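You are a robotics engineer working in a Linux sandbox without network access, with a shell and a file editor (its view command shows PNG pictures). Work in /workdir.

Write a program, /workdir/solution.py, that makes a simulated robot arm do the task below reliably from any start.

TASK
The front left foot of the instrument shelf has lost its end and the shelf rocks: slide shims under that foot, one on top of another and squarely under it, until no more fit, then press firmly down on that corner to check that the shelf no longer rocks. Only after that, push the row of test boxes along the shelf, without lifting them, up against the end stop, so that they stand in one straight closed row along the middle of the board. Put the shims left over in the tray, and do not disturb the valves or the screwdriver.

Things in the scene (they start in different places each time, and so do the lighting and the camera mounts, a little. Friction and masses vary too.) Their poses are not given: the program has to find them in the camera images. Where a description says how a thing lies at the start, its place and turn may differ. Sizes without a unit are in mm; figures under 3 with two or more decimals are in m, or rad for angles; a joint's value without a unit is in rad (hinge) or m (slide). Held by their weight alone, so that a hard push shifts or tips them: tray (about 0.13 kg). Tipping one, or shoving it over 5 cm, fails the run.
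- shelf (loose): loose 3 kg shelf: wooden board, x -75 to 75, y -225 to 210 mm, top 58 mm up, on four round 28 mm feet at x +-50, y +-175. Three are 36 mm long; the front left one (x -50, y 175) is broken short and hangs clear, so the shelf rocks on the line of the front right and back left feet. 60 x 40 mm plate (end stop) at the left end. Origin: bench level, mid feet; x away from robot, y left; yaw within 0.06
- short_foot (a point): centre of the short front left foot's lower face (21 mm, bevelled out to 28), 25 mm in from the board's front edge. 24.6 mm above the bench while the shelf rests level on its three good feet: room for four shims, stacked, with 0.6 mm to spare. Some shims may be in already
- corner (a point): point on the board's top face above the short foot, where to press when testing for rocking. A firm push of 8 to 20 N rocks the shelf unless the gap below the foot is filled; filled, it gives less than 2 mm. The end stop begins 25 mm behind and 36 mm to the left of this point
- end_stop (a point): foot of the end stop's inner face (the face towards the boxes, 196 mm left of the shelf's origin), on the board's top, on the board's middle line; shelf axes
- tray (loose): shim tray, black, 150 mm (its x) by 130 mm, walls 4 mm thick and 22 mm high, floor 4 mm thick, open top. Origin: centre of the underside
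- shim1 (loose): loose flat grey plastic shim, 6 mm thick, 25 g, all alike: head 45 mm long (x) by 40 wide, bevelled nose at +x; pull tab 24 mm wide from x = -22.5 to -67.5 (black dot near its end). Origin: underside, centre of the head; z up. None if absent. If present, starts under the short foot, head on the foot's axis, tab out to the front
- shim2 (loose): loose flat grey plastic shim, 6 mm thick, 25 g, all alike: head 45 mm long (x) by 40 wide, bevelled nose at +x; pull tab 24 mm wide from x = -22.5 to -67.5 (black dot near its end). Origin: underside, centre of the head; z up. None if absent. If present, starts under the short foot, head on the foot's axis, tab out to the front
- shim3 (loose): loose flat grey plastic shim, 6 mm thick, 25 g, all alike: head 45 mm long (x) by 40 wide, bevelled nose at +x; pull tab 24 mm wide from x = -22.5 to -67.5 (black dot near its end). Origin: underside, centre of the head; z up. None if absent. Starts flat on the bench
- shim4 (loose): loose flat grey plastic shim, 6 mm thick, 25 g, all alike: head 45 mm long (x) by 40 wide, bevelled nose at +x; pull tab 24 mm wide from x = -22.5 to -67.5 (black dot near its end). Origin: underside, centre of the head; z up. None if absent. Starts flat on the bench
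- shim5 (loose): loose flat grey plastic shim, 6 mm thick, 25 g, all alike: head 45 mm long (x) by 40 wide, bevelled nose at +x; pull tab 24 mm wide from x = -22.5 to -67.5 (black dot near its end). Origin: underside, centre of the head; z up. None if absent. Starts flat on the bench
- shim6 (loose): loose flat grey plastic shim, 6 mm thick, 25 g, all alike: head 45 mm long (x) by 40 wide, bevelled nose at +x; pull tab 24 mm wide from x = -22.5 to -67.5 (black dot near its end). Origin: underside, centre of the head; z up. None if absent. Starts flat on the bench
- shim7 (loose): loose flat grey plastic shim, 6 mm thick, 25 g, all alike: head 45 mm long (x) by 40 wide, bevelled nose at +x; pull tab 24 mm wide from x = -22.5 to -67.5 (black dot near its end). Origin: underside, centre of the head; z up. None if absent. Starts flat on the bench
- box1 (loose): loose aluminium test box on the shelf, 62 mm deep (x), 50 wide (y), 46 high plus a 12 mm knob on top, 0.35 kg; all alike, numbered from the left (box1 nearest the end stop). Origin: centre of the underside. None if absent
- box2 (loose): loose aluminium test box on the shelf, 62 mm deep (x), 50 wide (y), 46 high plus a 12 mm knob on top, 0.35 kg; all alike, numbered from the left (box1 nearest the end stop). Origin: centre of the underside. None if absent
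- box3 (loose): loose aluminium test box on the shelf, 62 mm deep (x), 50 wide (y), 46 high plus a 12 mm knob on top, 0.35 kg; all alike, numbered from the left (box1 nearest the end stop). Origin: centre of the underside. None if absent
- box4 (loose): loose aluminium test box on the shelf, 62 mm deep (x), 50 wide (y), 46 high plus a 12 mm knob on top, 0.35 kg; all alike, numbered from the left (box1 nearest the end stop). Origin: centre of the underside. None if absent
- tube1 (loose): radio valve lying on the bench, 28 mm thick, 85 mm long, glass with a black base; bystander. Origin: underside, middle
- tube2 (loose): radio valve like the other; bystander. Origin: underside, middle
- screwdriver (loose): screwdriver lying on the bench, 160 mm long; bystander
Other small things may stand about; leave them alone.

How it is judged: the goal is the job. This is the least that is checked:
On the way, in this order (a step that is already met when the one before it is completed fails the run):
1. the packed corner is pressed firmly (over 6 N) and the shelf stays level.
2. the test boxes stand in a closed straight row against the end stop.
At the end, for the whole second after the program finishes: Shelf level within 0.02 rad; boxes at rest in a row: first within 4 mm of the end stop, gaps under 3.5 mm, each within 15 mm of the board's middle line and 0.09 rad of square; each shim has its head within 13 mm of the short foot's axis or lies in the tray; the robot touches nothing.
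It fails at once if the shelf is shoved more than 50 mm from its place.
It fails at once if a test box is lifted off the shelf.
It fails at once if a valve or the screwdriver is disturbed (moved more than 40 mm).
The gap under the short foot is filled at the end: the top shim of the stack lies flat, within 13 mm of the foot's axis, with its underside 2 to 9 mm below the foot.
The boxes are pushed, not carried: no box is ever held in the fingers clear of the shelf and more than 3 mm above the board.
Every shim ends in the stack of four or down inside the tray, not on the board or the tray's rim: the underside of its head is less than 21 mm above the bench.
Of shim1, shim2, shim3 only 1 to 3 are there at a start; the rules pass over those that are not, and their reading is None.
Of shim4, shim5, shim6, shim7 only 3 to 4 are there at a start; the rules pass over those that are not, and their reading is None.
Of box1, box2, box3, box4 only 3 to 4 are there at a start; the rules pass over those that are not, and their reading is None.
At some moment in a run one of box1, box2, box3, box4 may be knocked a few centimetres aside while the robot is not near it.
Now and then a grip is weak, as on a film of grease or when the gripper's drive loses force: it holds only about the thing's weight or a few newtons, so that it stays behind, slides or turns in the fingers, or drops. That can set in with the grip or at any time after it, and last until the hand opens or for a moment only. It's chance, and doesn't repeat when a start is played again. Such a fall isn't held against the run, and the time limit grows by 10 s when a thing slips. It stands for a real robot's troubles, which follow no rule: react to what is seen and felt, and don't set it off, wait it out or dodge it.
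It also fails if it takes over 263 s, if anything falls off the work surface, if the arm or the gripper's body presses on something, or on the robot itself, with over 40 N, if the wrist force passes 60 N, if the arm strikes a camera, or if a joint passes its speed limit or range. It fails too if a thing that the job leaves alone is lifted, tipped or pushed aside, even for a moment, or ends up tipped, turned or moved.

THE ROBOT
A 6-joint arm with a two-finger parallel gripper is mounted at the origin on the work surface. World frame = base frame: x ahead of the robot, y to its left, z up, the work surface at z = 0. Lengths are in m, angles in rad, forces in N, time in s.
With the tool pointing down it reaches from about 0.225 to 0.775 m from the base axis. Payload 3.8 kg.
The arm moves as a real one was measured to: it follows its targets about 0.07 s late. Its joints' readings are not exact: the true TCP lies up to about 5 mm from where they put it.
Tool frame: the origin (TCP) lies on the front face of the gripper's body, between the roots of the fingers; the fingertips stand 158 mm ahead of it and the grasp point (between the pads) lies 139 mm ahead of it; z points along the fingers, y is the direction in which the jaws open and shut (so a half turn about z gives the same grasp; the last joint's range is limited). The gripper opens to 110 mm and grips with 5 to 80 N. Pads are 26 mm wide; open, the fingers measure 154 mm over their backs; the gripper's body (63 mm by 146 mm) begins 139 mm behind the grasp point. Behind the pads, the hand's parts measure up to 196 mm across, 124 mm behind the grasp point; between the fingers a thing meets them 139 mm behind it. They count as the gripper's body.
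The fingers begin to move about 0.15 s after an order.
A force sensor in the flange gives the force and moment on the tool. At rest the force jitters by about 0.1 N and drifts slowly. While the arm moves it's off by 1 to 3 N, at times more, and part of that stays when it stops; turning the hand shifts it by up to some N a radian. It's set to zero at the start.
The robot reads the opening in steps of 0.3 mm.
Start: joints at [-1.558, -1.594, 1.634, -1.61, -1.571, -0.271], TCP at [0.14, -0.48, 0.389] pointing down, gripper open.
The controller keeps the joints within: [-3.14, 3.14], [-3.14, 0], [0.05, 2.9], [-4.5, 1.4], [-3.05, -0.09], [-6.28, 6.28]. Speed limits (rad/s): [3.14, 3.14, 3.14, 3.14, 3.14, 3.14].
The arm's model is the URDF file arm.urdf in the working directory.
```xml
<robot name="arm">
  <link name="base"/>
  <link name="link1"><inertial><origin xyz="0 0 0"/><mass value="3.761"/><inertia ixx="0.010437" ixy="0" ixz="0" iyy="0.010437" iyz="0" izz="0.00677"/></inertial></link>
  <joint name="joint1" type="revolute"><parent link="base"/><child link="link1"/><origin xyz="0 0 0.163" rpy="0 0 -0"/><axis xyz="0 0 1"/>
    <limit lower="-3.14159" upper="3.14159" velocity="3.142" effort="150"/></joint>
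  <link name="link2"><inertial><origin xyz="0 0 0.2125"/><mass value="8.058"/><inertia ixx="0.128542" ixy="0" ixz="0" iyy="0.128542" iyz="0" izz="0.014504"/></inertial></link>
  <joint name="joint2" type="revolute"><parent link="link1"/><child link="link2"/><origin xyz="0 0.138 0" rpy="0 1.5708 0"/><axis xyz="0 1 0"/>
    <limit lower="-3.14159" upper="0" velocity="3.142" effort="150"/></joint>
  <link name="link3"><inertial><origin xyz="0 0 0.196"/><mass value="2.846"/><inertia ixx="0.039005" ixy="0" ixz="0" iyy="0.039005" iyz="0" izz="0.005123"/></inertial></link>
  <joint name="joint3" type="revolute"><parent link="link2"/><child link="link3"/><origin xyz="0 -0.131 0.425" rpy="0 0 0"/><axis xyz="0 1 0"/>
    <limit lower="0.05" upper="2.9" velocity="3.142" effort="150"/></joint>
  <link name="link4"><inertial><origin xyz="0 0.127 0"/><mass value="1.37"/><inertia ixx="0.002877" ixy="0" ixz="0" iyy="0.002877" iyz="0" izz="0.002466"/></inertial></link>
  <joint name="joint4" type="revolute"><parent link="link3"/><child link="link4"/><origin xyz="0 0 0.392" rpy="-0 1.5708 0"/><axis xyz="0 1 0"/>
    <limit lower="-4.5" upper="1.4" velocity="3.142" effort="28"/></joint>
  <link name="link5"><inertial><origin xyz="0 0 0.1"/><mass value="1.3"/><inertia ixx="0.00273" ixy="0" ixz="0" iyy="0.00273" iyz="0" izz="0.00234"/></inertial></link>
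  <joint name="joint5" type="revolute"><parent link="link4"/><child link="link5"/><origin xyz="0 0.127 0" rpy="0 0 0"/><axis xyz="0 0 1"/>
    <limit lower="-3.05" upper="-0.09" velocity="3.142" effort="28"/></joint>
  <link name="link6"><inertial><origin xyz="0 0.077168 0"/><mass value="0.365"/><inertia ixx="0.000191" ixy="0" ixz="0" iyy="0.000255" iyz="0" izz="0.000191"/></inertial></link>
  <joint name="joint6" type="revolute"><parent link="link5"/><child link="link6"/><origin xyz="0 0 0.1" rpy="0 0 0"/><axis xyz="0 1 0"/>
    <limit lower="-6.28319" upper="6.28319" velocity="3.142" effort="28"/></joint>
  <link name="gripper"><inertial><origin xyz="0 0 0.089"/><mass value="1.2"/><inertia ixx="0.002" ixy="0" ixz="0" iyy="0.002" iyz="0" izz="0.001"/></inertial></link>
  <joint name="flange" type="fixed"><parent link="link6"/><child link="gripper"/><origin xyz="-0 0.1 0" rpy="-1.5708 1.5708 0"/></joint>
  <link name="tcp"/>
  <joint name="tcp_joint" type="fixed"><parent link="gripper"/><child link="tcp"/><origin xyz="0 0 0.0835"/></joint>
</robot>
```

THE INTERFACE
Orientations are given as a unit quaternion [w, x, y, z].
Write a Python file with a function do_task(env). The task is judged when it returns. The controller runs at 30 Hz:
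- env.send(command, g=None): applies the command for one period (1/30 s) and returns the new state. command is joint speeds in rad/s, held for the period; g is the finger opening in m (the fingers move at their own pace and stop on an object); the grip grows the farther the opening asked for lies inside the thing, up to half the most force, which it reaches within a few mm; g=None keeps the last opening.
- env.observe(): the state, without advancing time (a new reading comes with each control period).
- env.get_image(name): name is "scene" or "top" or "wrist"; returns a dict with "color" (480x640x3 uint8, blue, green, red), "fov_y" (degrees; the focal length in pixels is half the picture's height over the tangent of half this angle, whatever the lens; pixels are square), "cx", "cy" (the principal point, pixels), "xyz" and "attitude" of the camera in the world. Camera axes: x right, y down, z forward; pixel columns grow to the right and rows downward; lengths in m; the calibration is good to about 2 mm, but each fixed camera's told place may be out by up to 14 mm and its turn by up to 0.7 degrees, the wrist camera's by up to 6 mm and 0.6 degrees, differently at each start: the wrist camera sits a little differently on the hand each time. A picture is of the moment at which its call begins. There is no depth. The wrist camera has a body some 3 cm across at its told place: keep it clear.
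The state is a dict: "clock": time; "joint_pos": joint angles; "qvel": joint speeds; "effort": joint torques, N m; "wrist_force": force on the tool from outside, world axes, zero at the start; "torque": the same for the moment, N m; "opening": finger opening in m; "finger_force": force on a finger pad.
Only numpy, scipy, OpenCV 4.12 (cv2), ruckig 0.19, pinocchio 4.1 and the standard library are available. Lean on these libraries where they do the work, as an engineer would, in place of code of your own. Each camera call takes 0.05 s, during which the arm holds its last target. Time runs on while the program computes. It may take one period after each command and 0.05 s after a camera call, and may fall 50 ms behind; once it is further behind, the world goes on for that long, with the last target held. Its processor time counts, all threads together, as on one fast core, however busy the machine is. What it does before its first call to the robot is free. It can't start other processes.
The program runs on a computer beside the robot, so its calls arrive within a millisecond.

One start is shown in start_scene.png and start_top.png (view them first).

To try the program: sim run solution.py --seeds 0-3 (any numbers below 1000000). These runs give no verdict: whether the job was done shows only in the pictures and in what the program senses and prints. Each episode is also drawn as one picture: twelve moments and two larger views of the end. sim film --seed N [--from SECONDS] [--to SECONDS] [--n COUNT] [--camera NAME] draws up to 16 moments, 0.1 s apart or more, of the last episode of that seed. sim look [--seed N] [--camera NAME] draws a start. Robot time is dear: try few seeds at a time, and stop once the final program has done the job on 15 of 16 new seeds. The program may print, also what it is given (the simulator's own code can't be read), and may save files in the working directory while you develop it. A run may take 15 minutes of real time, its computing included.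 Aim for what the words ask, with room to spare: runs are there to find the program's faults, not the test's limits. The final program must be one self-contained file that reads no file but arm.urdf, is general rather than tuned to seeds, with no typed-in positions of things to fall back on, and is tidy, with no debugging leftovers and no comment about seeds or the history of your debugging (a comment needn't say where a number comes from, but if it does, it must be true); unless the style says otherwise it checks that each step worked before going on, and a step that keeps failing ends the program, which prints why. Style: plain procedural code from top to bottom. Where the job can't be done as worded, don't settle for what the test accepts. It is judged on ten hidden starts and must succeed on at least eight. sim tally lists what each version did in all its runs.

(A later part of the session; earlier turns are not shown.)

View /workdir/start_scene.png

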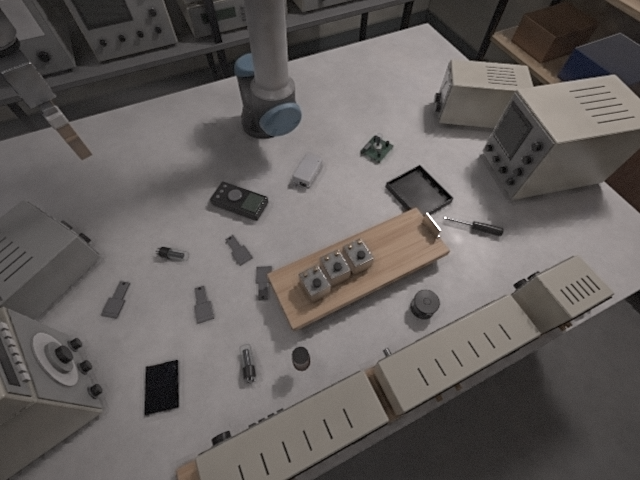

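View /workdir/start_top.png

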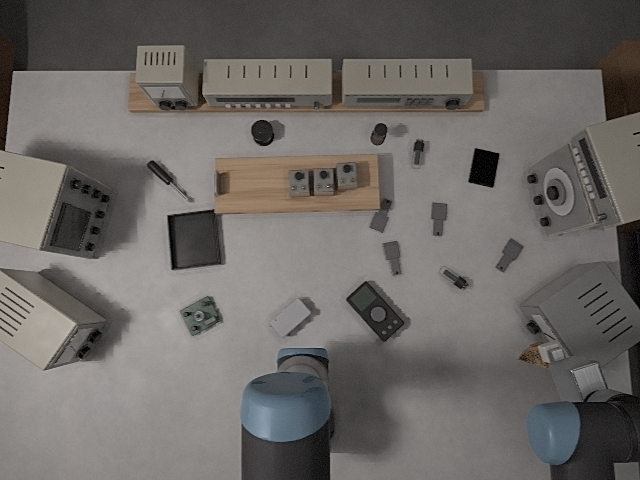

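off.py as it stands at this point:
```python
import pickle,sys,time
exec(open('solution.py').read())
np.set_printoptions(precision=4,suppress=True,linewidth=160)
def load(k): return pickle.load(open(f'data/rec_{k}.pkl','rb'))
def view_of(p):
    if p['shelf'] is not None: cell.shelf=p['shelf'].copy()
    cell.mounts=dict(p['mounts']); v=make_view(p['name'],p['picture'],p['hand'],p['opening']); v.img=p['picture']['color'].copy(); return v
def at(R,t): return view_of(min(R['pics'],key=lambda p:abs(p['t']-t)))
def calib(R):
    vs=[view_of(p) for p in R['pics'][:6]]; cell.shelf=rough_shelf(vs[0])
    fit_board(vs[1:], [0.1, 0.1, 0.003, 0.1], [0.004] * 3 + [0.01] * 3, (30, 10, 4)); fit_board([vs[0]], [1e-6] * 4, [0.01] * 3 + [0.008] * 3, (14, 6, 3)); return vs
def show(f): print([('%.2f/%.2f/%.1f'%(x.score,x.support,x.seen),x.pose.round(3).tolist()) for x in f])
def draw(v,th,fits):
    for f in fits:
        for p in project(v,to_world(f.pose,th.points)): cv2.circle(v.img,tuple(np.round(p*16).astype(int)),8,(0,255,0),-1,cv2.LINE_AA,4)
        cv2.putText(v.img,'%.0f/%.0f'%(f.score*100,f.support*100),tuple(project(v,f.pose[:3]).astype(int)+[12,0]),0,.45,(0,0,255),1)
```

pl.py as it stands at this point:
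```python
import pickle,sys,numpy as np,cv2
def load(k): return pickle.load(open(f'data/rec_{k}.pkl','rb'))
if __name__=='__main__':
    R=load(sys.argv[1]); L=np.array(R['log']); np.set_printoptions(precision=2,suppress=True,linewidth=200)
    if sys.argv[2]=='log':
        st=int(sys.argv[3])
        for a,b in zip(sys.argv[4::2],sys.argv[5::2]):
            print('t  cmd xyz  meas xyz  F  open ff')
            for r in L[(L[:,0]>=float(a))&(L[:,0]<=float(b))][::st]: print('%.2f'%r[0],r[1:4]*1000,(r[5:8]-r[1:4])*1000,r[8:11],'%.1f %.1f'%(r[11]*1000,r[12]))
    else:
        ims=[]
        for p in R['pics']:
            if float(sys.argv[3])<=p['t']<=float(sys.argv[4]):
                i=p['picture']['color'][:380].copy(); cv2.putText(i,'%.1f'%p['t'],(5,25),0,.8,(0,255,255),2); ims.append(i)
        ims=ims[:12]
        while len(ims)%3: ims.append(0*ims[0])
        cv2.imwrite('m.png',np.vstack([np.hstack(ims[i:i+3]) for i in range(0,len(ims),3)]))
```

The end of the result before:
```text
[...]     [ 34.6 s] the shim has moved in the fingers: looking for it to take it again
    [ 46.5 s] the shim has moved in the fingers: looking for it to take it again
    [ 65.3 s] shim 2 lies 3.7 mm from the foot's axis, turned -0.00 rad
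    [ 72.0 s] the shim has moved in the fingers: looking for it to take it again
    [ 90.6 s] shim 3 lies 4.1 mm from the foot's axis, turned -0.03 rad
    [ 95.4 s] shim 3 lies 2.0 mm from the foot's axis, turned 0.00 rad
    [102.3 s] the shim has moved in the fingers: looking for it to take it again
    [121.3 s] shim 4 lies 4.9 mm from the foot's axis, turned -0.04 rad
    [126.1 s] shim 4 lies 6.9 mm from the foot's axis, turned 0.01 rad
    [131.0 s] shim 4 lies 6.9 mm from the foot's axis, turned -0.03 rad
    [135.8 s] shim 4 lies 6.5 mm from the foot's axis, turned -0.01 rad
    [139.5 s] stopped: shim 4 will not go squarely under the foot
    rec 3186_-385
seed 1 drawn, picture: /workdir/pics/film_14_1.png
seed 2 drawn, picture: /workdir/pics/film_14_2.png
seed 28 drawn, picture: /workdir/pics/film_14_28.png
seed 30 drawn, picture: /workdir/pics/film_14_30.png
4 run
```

```bash
cd /workdir; cat > t4.py <<'EOF'
from off import *
for k in ('2870_-343','3054_-211','2995_-591','3186_-385'):
    R=load(k); vs=calib(R); print(k,cell.shelf*1000,cell.mounts['wrist']*1000); S=cell.shelf.copy(); M=dict(cell.mounts)
    for p in R['pics'][1:]:
        if p['name']!='wrist': continue
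        p['mounts']=M; v=view_of(p); cell.shelf=S.copy()
        P,uv,n=board_edges(v,S,12)
        if len(P)<60 or min((abs(P[:,0])>.074).sum(),(abs(P[:,0])<.074).sum())<4: continue
        try: fit_board([v],[.01,.01,.005,.02],[1e-6]*6,(12,4))
        except Failed: continue
        print('  %5.1f'%p['t'],relative(S,p['hand']).round(2),len(P),((cell.shelf-S)*1000).round(1))
EOF
python3 t4.py; python3 pl.py 3186_-385 pics 18 22.5; cp m.png m1.png;  python3 pl.py 3186_-385 pics 95 140
```

View /workdir/m.png

```text
2870_-343 [529.2599  19.1897  -0.4553  67.0082] [  0.7218   7.7553  -0.198   21.4227   8.8845 -13.7495]
    1.2 [-0.21 -0.29  0.22 -0.  ] 63 [ 0.1  3.2  0.1 -0.1]
    4.0 [-0.07  0.01  0.22 -0.  ] 179 [-0.3 -1.  -1.4  0.8]
    5.4 [-0.07  0.01  0.22  1.57] 114 [-0.1 -2.2  1.3 -1.6]
    6.7 [-0.22  0.06  0.16 -0.  ] 75 [0.4 0.2 0.  1.3]
   15.9 [-0.2  -0.02  0.14 -0.12] 84 [-0.1  1.4 -0.7  3.8]
   55.0 [-0.07 -0.29  0.14  0.06] 94 [-3.9  1.  -0.4 -0.7]
   98.1 [-0.1  -0.    0.16 -0.  ] 179 [-1.6 -0.5 -1.   0.1]
  105.2 [-0.1  -0.    0.16  0.  ] 178 [-1.6 -0.5 -1.  -0.2]
  111.8 [-0.1  -0.    0.16 -0.  ] 179 [-1.6 -0.5 -1.  -0.2]
  126.2 [-0.1  -0.    0.16 -0.  ] 179 [-1.7 -0.6 -0.9  0. ]
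3054_-211 [558.7999  32.8321  -1.2166 -42.9887] [ -1.2303  -2.1399  -4.3429  -1.3027  -2.4447 -16.3768]
    1.2 [-0.19 -0.3   0.22 -0.01] 68 [ 0.4  1.9  0.1 -0.3]
    4.1 [-0.05 -0.    0.22 -0.01] 164 [-0.2 -0.7 -0.7  1. ]
    5.4 [-0.05 -0.    0.22  1.57] 122 [ 0.  -1.1 -0.3  0. ]
    6.8 [-0.2   0.05  0.16 -0.01] 77 [ 0.1  1.   0.1 -1.1]
   16.5 [-0.24  0.06  0.14 -0.05] 71 [ 0.1  0.6  0.1 -1.4]
   21.0 [-0.19  0.06  0.06 -0.06] 62 [ 0.4 -0.1  0.  -0.2]
   88.8 [ 0.01  0.14  0.14 -3.14] 99 [ 0.3 -2.3 -0.2  1.3]
   89.6 [ 0.02  0.06  0.14 -3.14] 117 [ 0.3 -0.8  0.3  0.9]
   91.6 [-0.09 -0.    0.16  0.  ] 179 [-0.2 -0.6 -0.9  0.3]
  102.5 [-0.1  -0.    0.16  0.  ] 179 [-0.2 -0.5 -1.   0.1]
  108.7 [-0.1  -0.    0.16  0.  ] 179 [-0.2 -0.5 -1.   0.1]
  118.0 [-0.1  -0.    0.16  0.  ] 179 [-0.4 -0.6 -0.9  0.1]
  128.0 [-0.1  -0.    0.16  0.  ] 179 [-0.4 -0.7 -0.9  0.1]
  135.1 [-0.1  -0.    0.16  0.  ] 179 [-0.4 -0.7 -0.9  0.1]
2995_-591 [594.7056   7.74    -1.6593  25.0794] [ -2.563    8.2422  -2.2908  15.9899   9.7478 -17.1261]
    4.0 [-0.07 -0.01  0.22 -0.01] 179 [-0.7 -0.7 -1.6  0.6]
    6.7 [-0.22  0.04  0.16 -0.01] 77 [ 2.   0.9  0.2 -0.9]
   69.5 [ 0.02 -0.1   0.14 -3.14] 106 [ 2.4 -3.1 -3.2  0.8]
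   79.7 [-0.07 -0.06  0.14 -2.66] 66 [  7.6  -3.5 -12.1  -0.7]
   94.2 [ 0.01 -0.14  0.14 -3.14] 94 [ 2.1 -2.8 -3.5  0.6]
   96.1 [-0.09 -0.    0.16  0.  ] 179 [-2.  -0.7 -1.   0.4]
  118.6 [-0.1  -0.    0.16  0.  ] 179 [-2.2 -0.9 -0.9  0.3]
  136.4 [-0.1  -0.    0.16  0.  ] 179 [-2.2 -0.9 -0.9  0.3]
  154.3 [-0.1  -0.    0.16  0.  ] 179 [-2.2 -0.9 -0.9  0.2]
  172.3 [-0.1  -0.    0.16  0.  ] 179 [-2.2 -0.9 -0.9  0.3]
3186_-385 [599.7306  46.2084   0.5563 -39.3375] [  0.3446  22.1876   2.0157  35.8417   4.404  -21.2521]
    1.3 [-0.21 -0.29  0.22 -0.  ] 64 [ 0.7  3.2  0.1 -2.6]
    4.2 [-0.07  0.01  0.22 -0.  ] 163 [-0.6 -1.2 -1.9  0.4]
    5.5 [-0.07  0.01  0.22  1.57] 118 [-0.2 -1.8 -1.6 -6.8]
    6.8 [-0.22  0.06  0.15 -0.  ] 74 [1.1 0.8 0.2 1.1]
   57.9 [-0.16 -0.09  0.06 -0.37] 61 [-6.4  2.8 -0.4  0.3]
```

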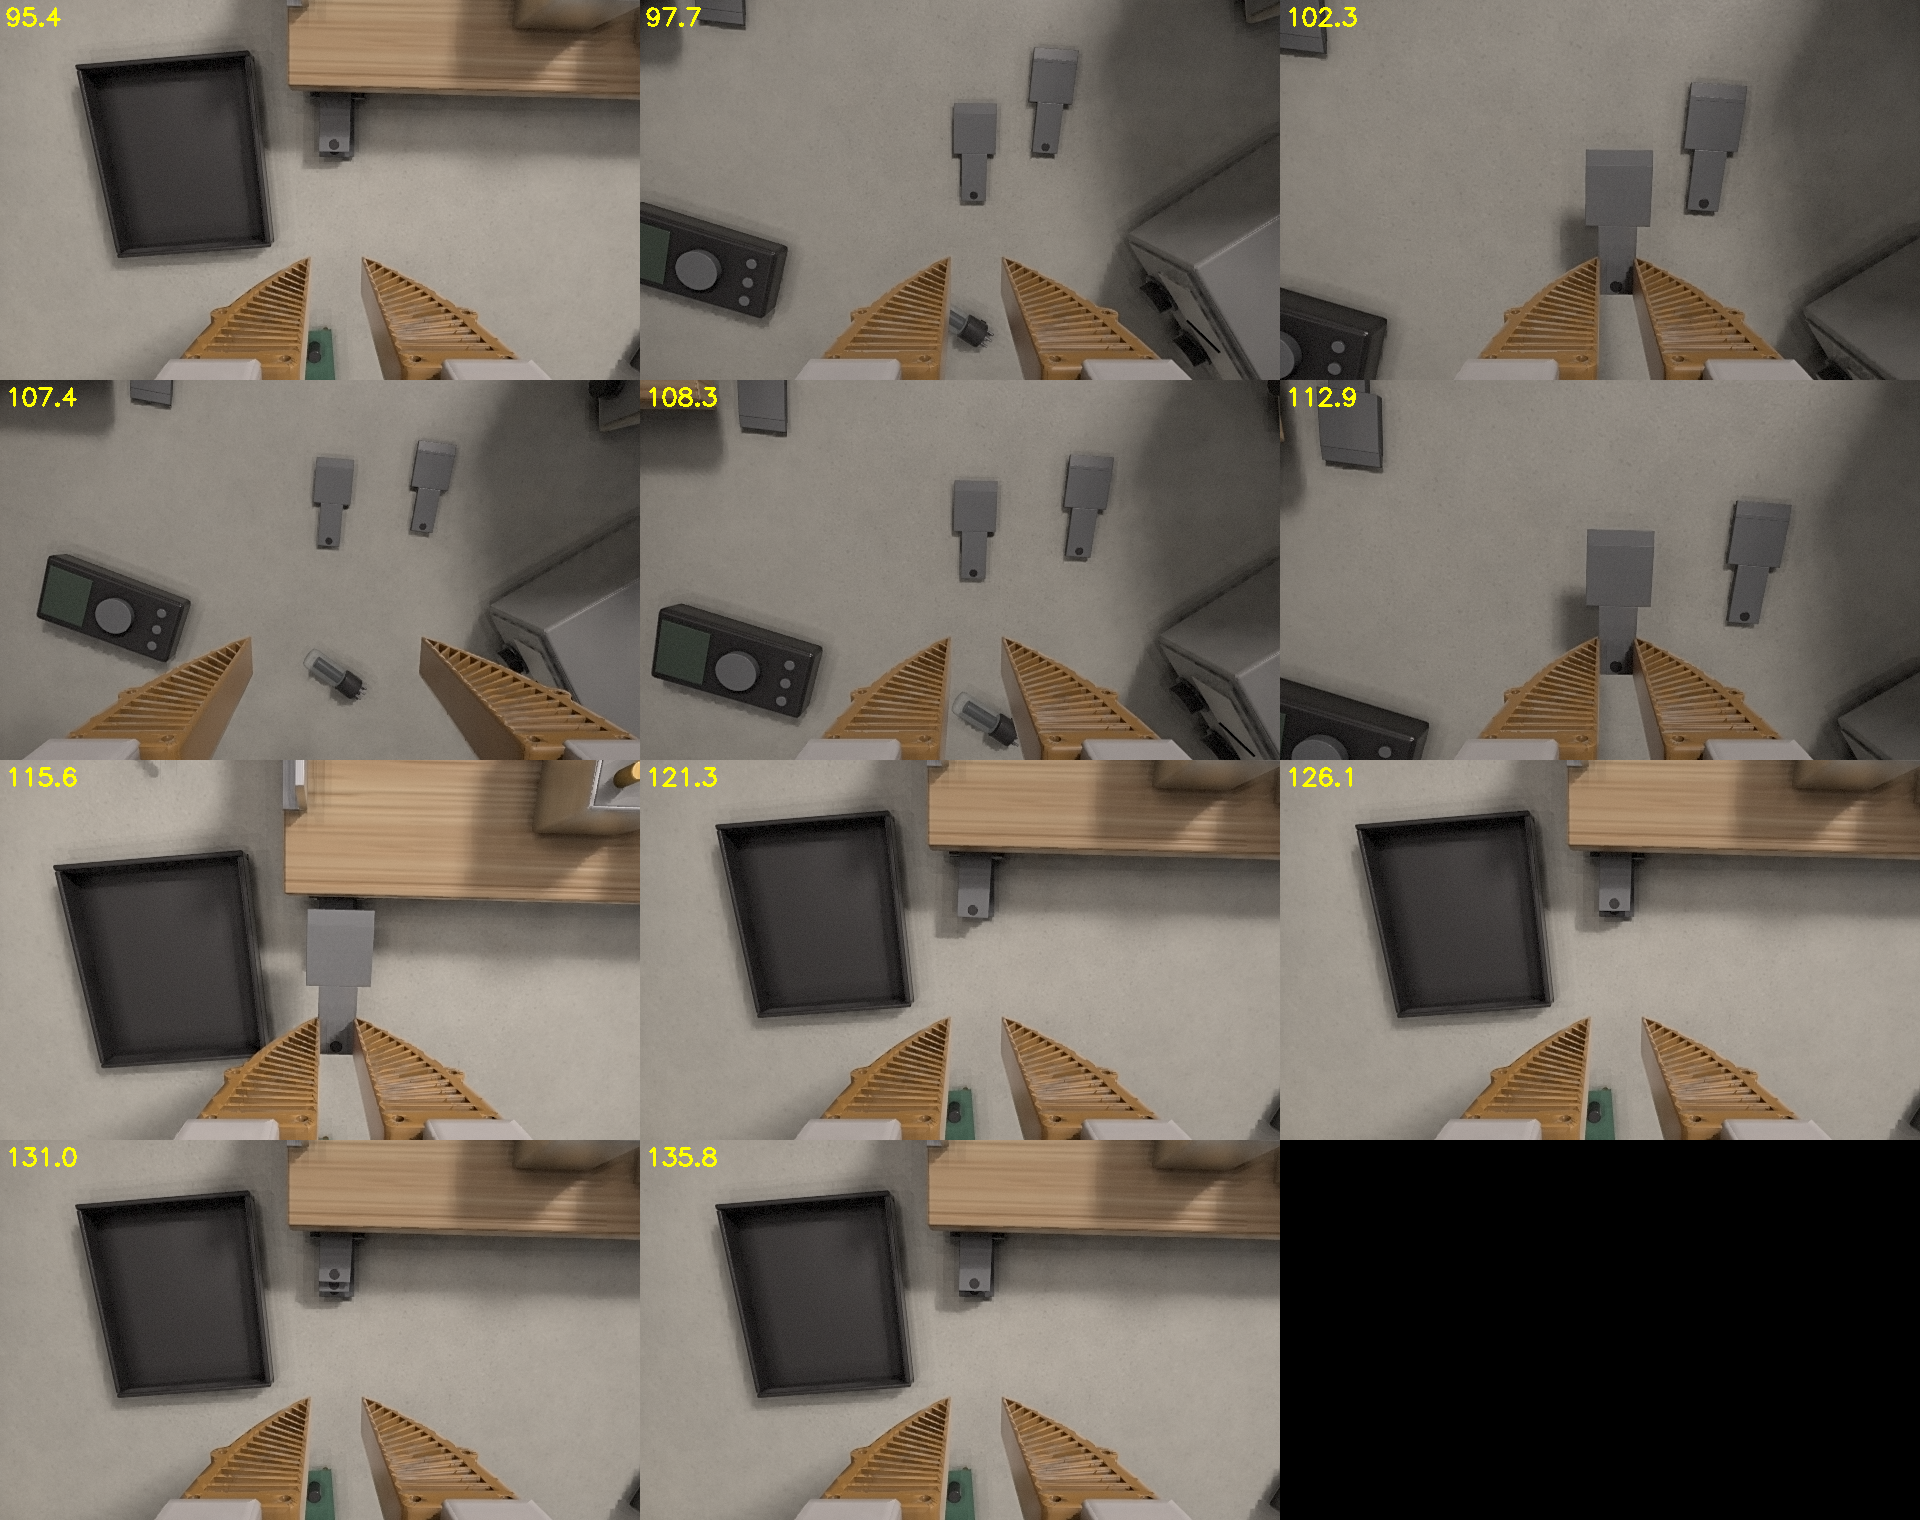

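```bash
cd /workdir; cat > t5.py <<'EOF'
from off import *
out=[]
for k in ('3186_-385','2995_-591'):
    R=load(k); vs=calib(R); row=[]
    for v in vs[1:]:
        P,uv,n=board_edges(v,cell.shelf,4); e=((project(v,to_world(cell.shelf,P))-uv)*n).sum(1)
        for a,d,m in zip(uv,e,n): cv2.line(v.img,tuple(a.astype(int)),tuple((a-m*d*20).astype(int)),(0,0,255),1)
        row.append(v.img)
    out+= [np.hstack(row[:3]),np.hstack(row[3:]+[cv2.resize(R['pics'][3]['picture']['color'][235:325,220:460],(640,480),interpolation=cv2.INTER_CUBIC)])]
cv2.imwrite('m.png',np.vstack(out))
EOF
python3 t5.py
```

View /workdir/m.png

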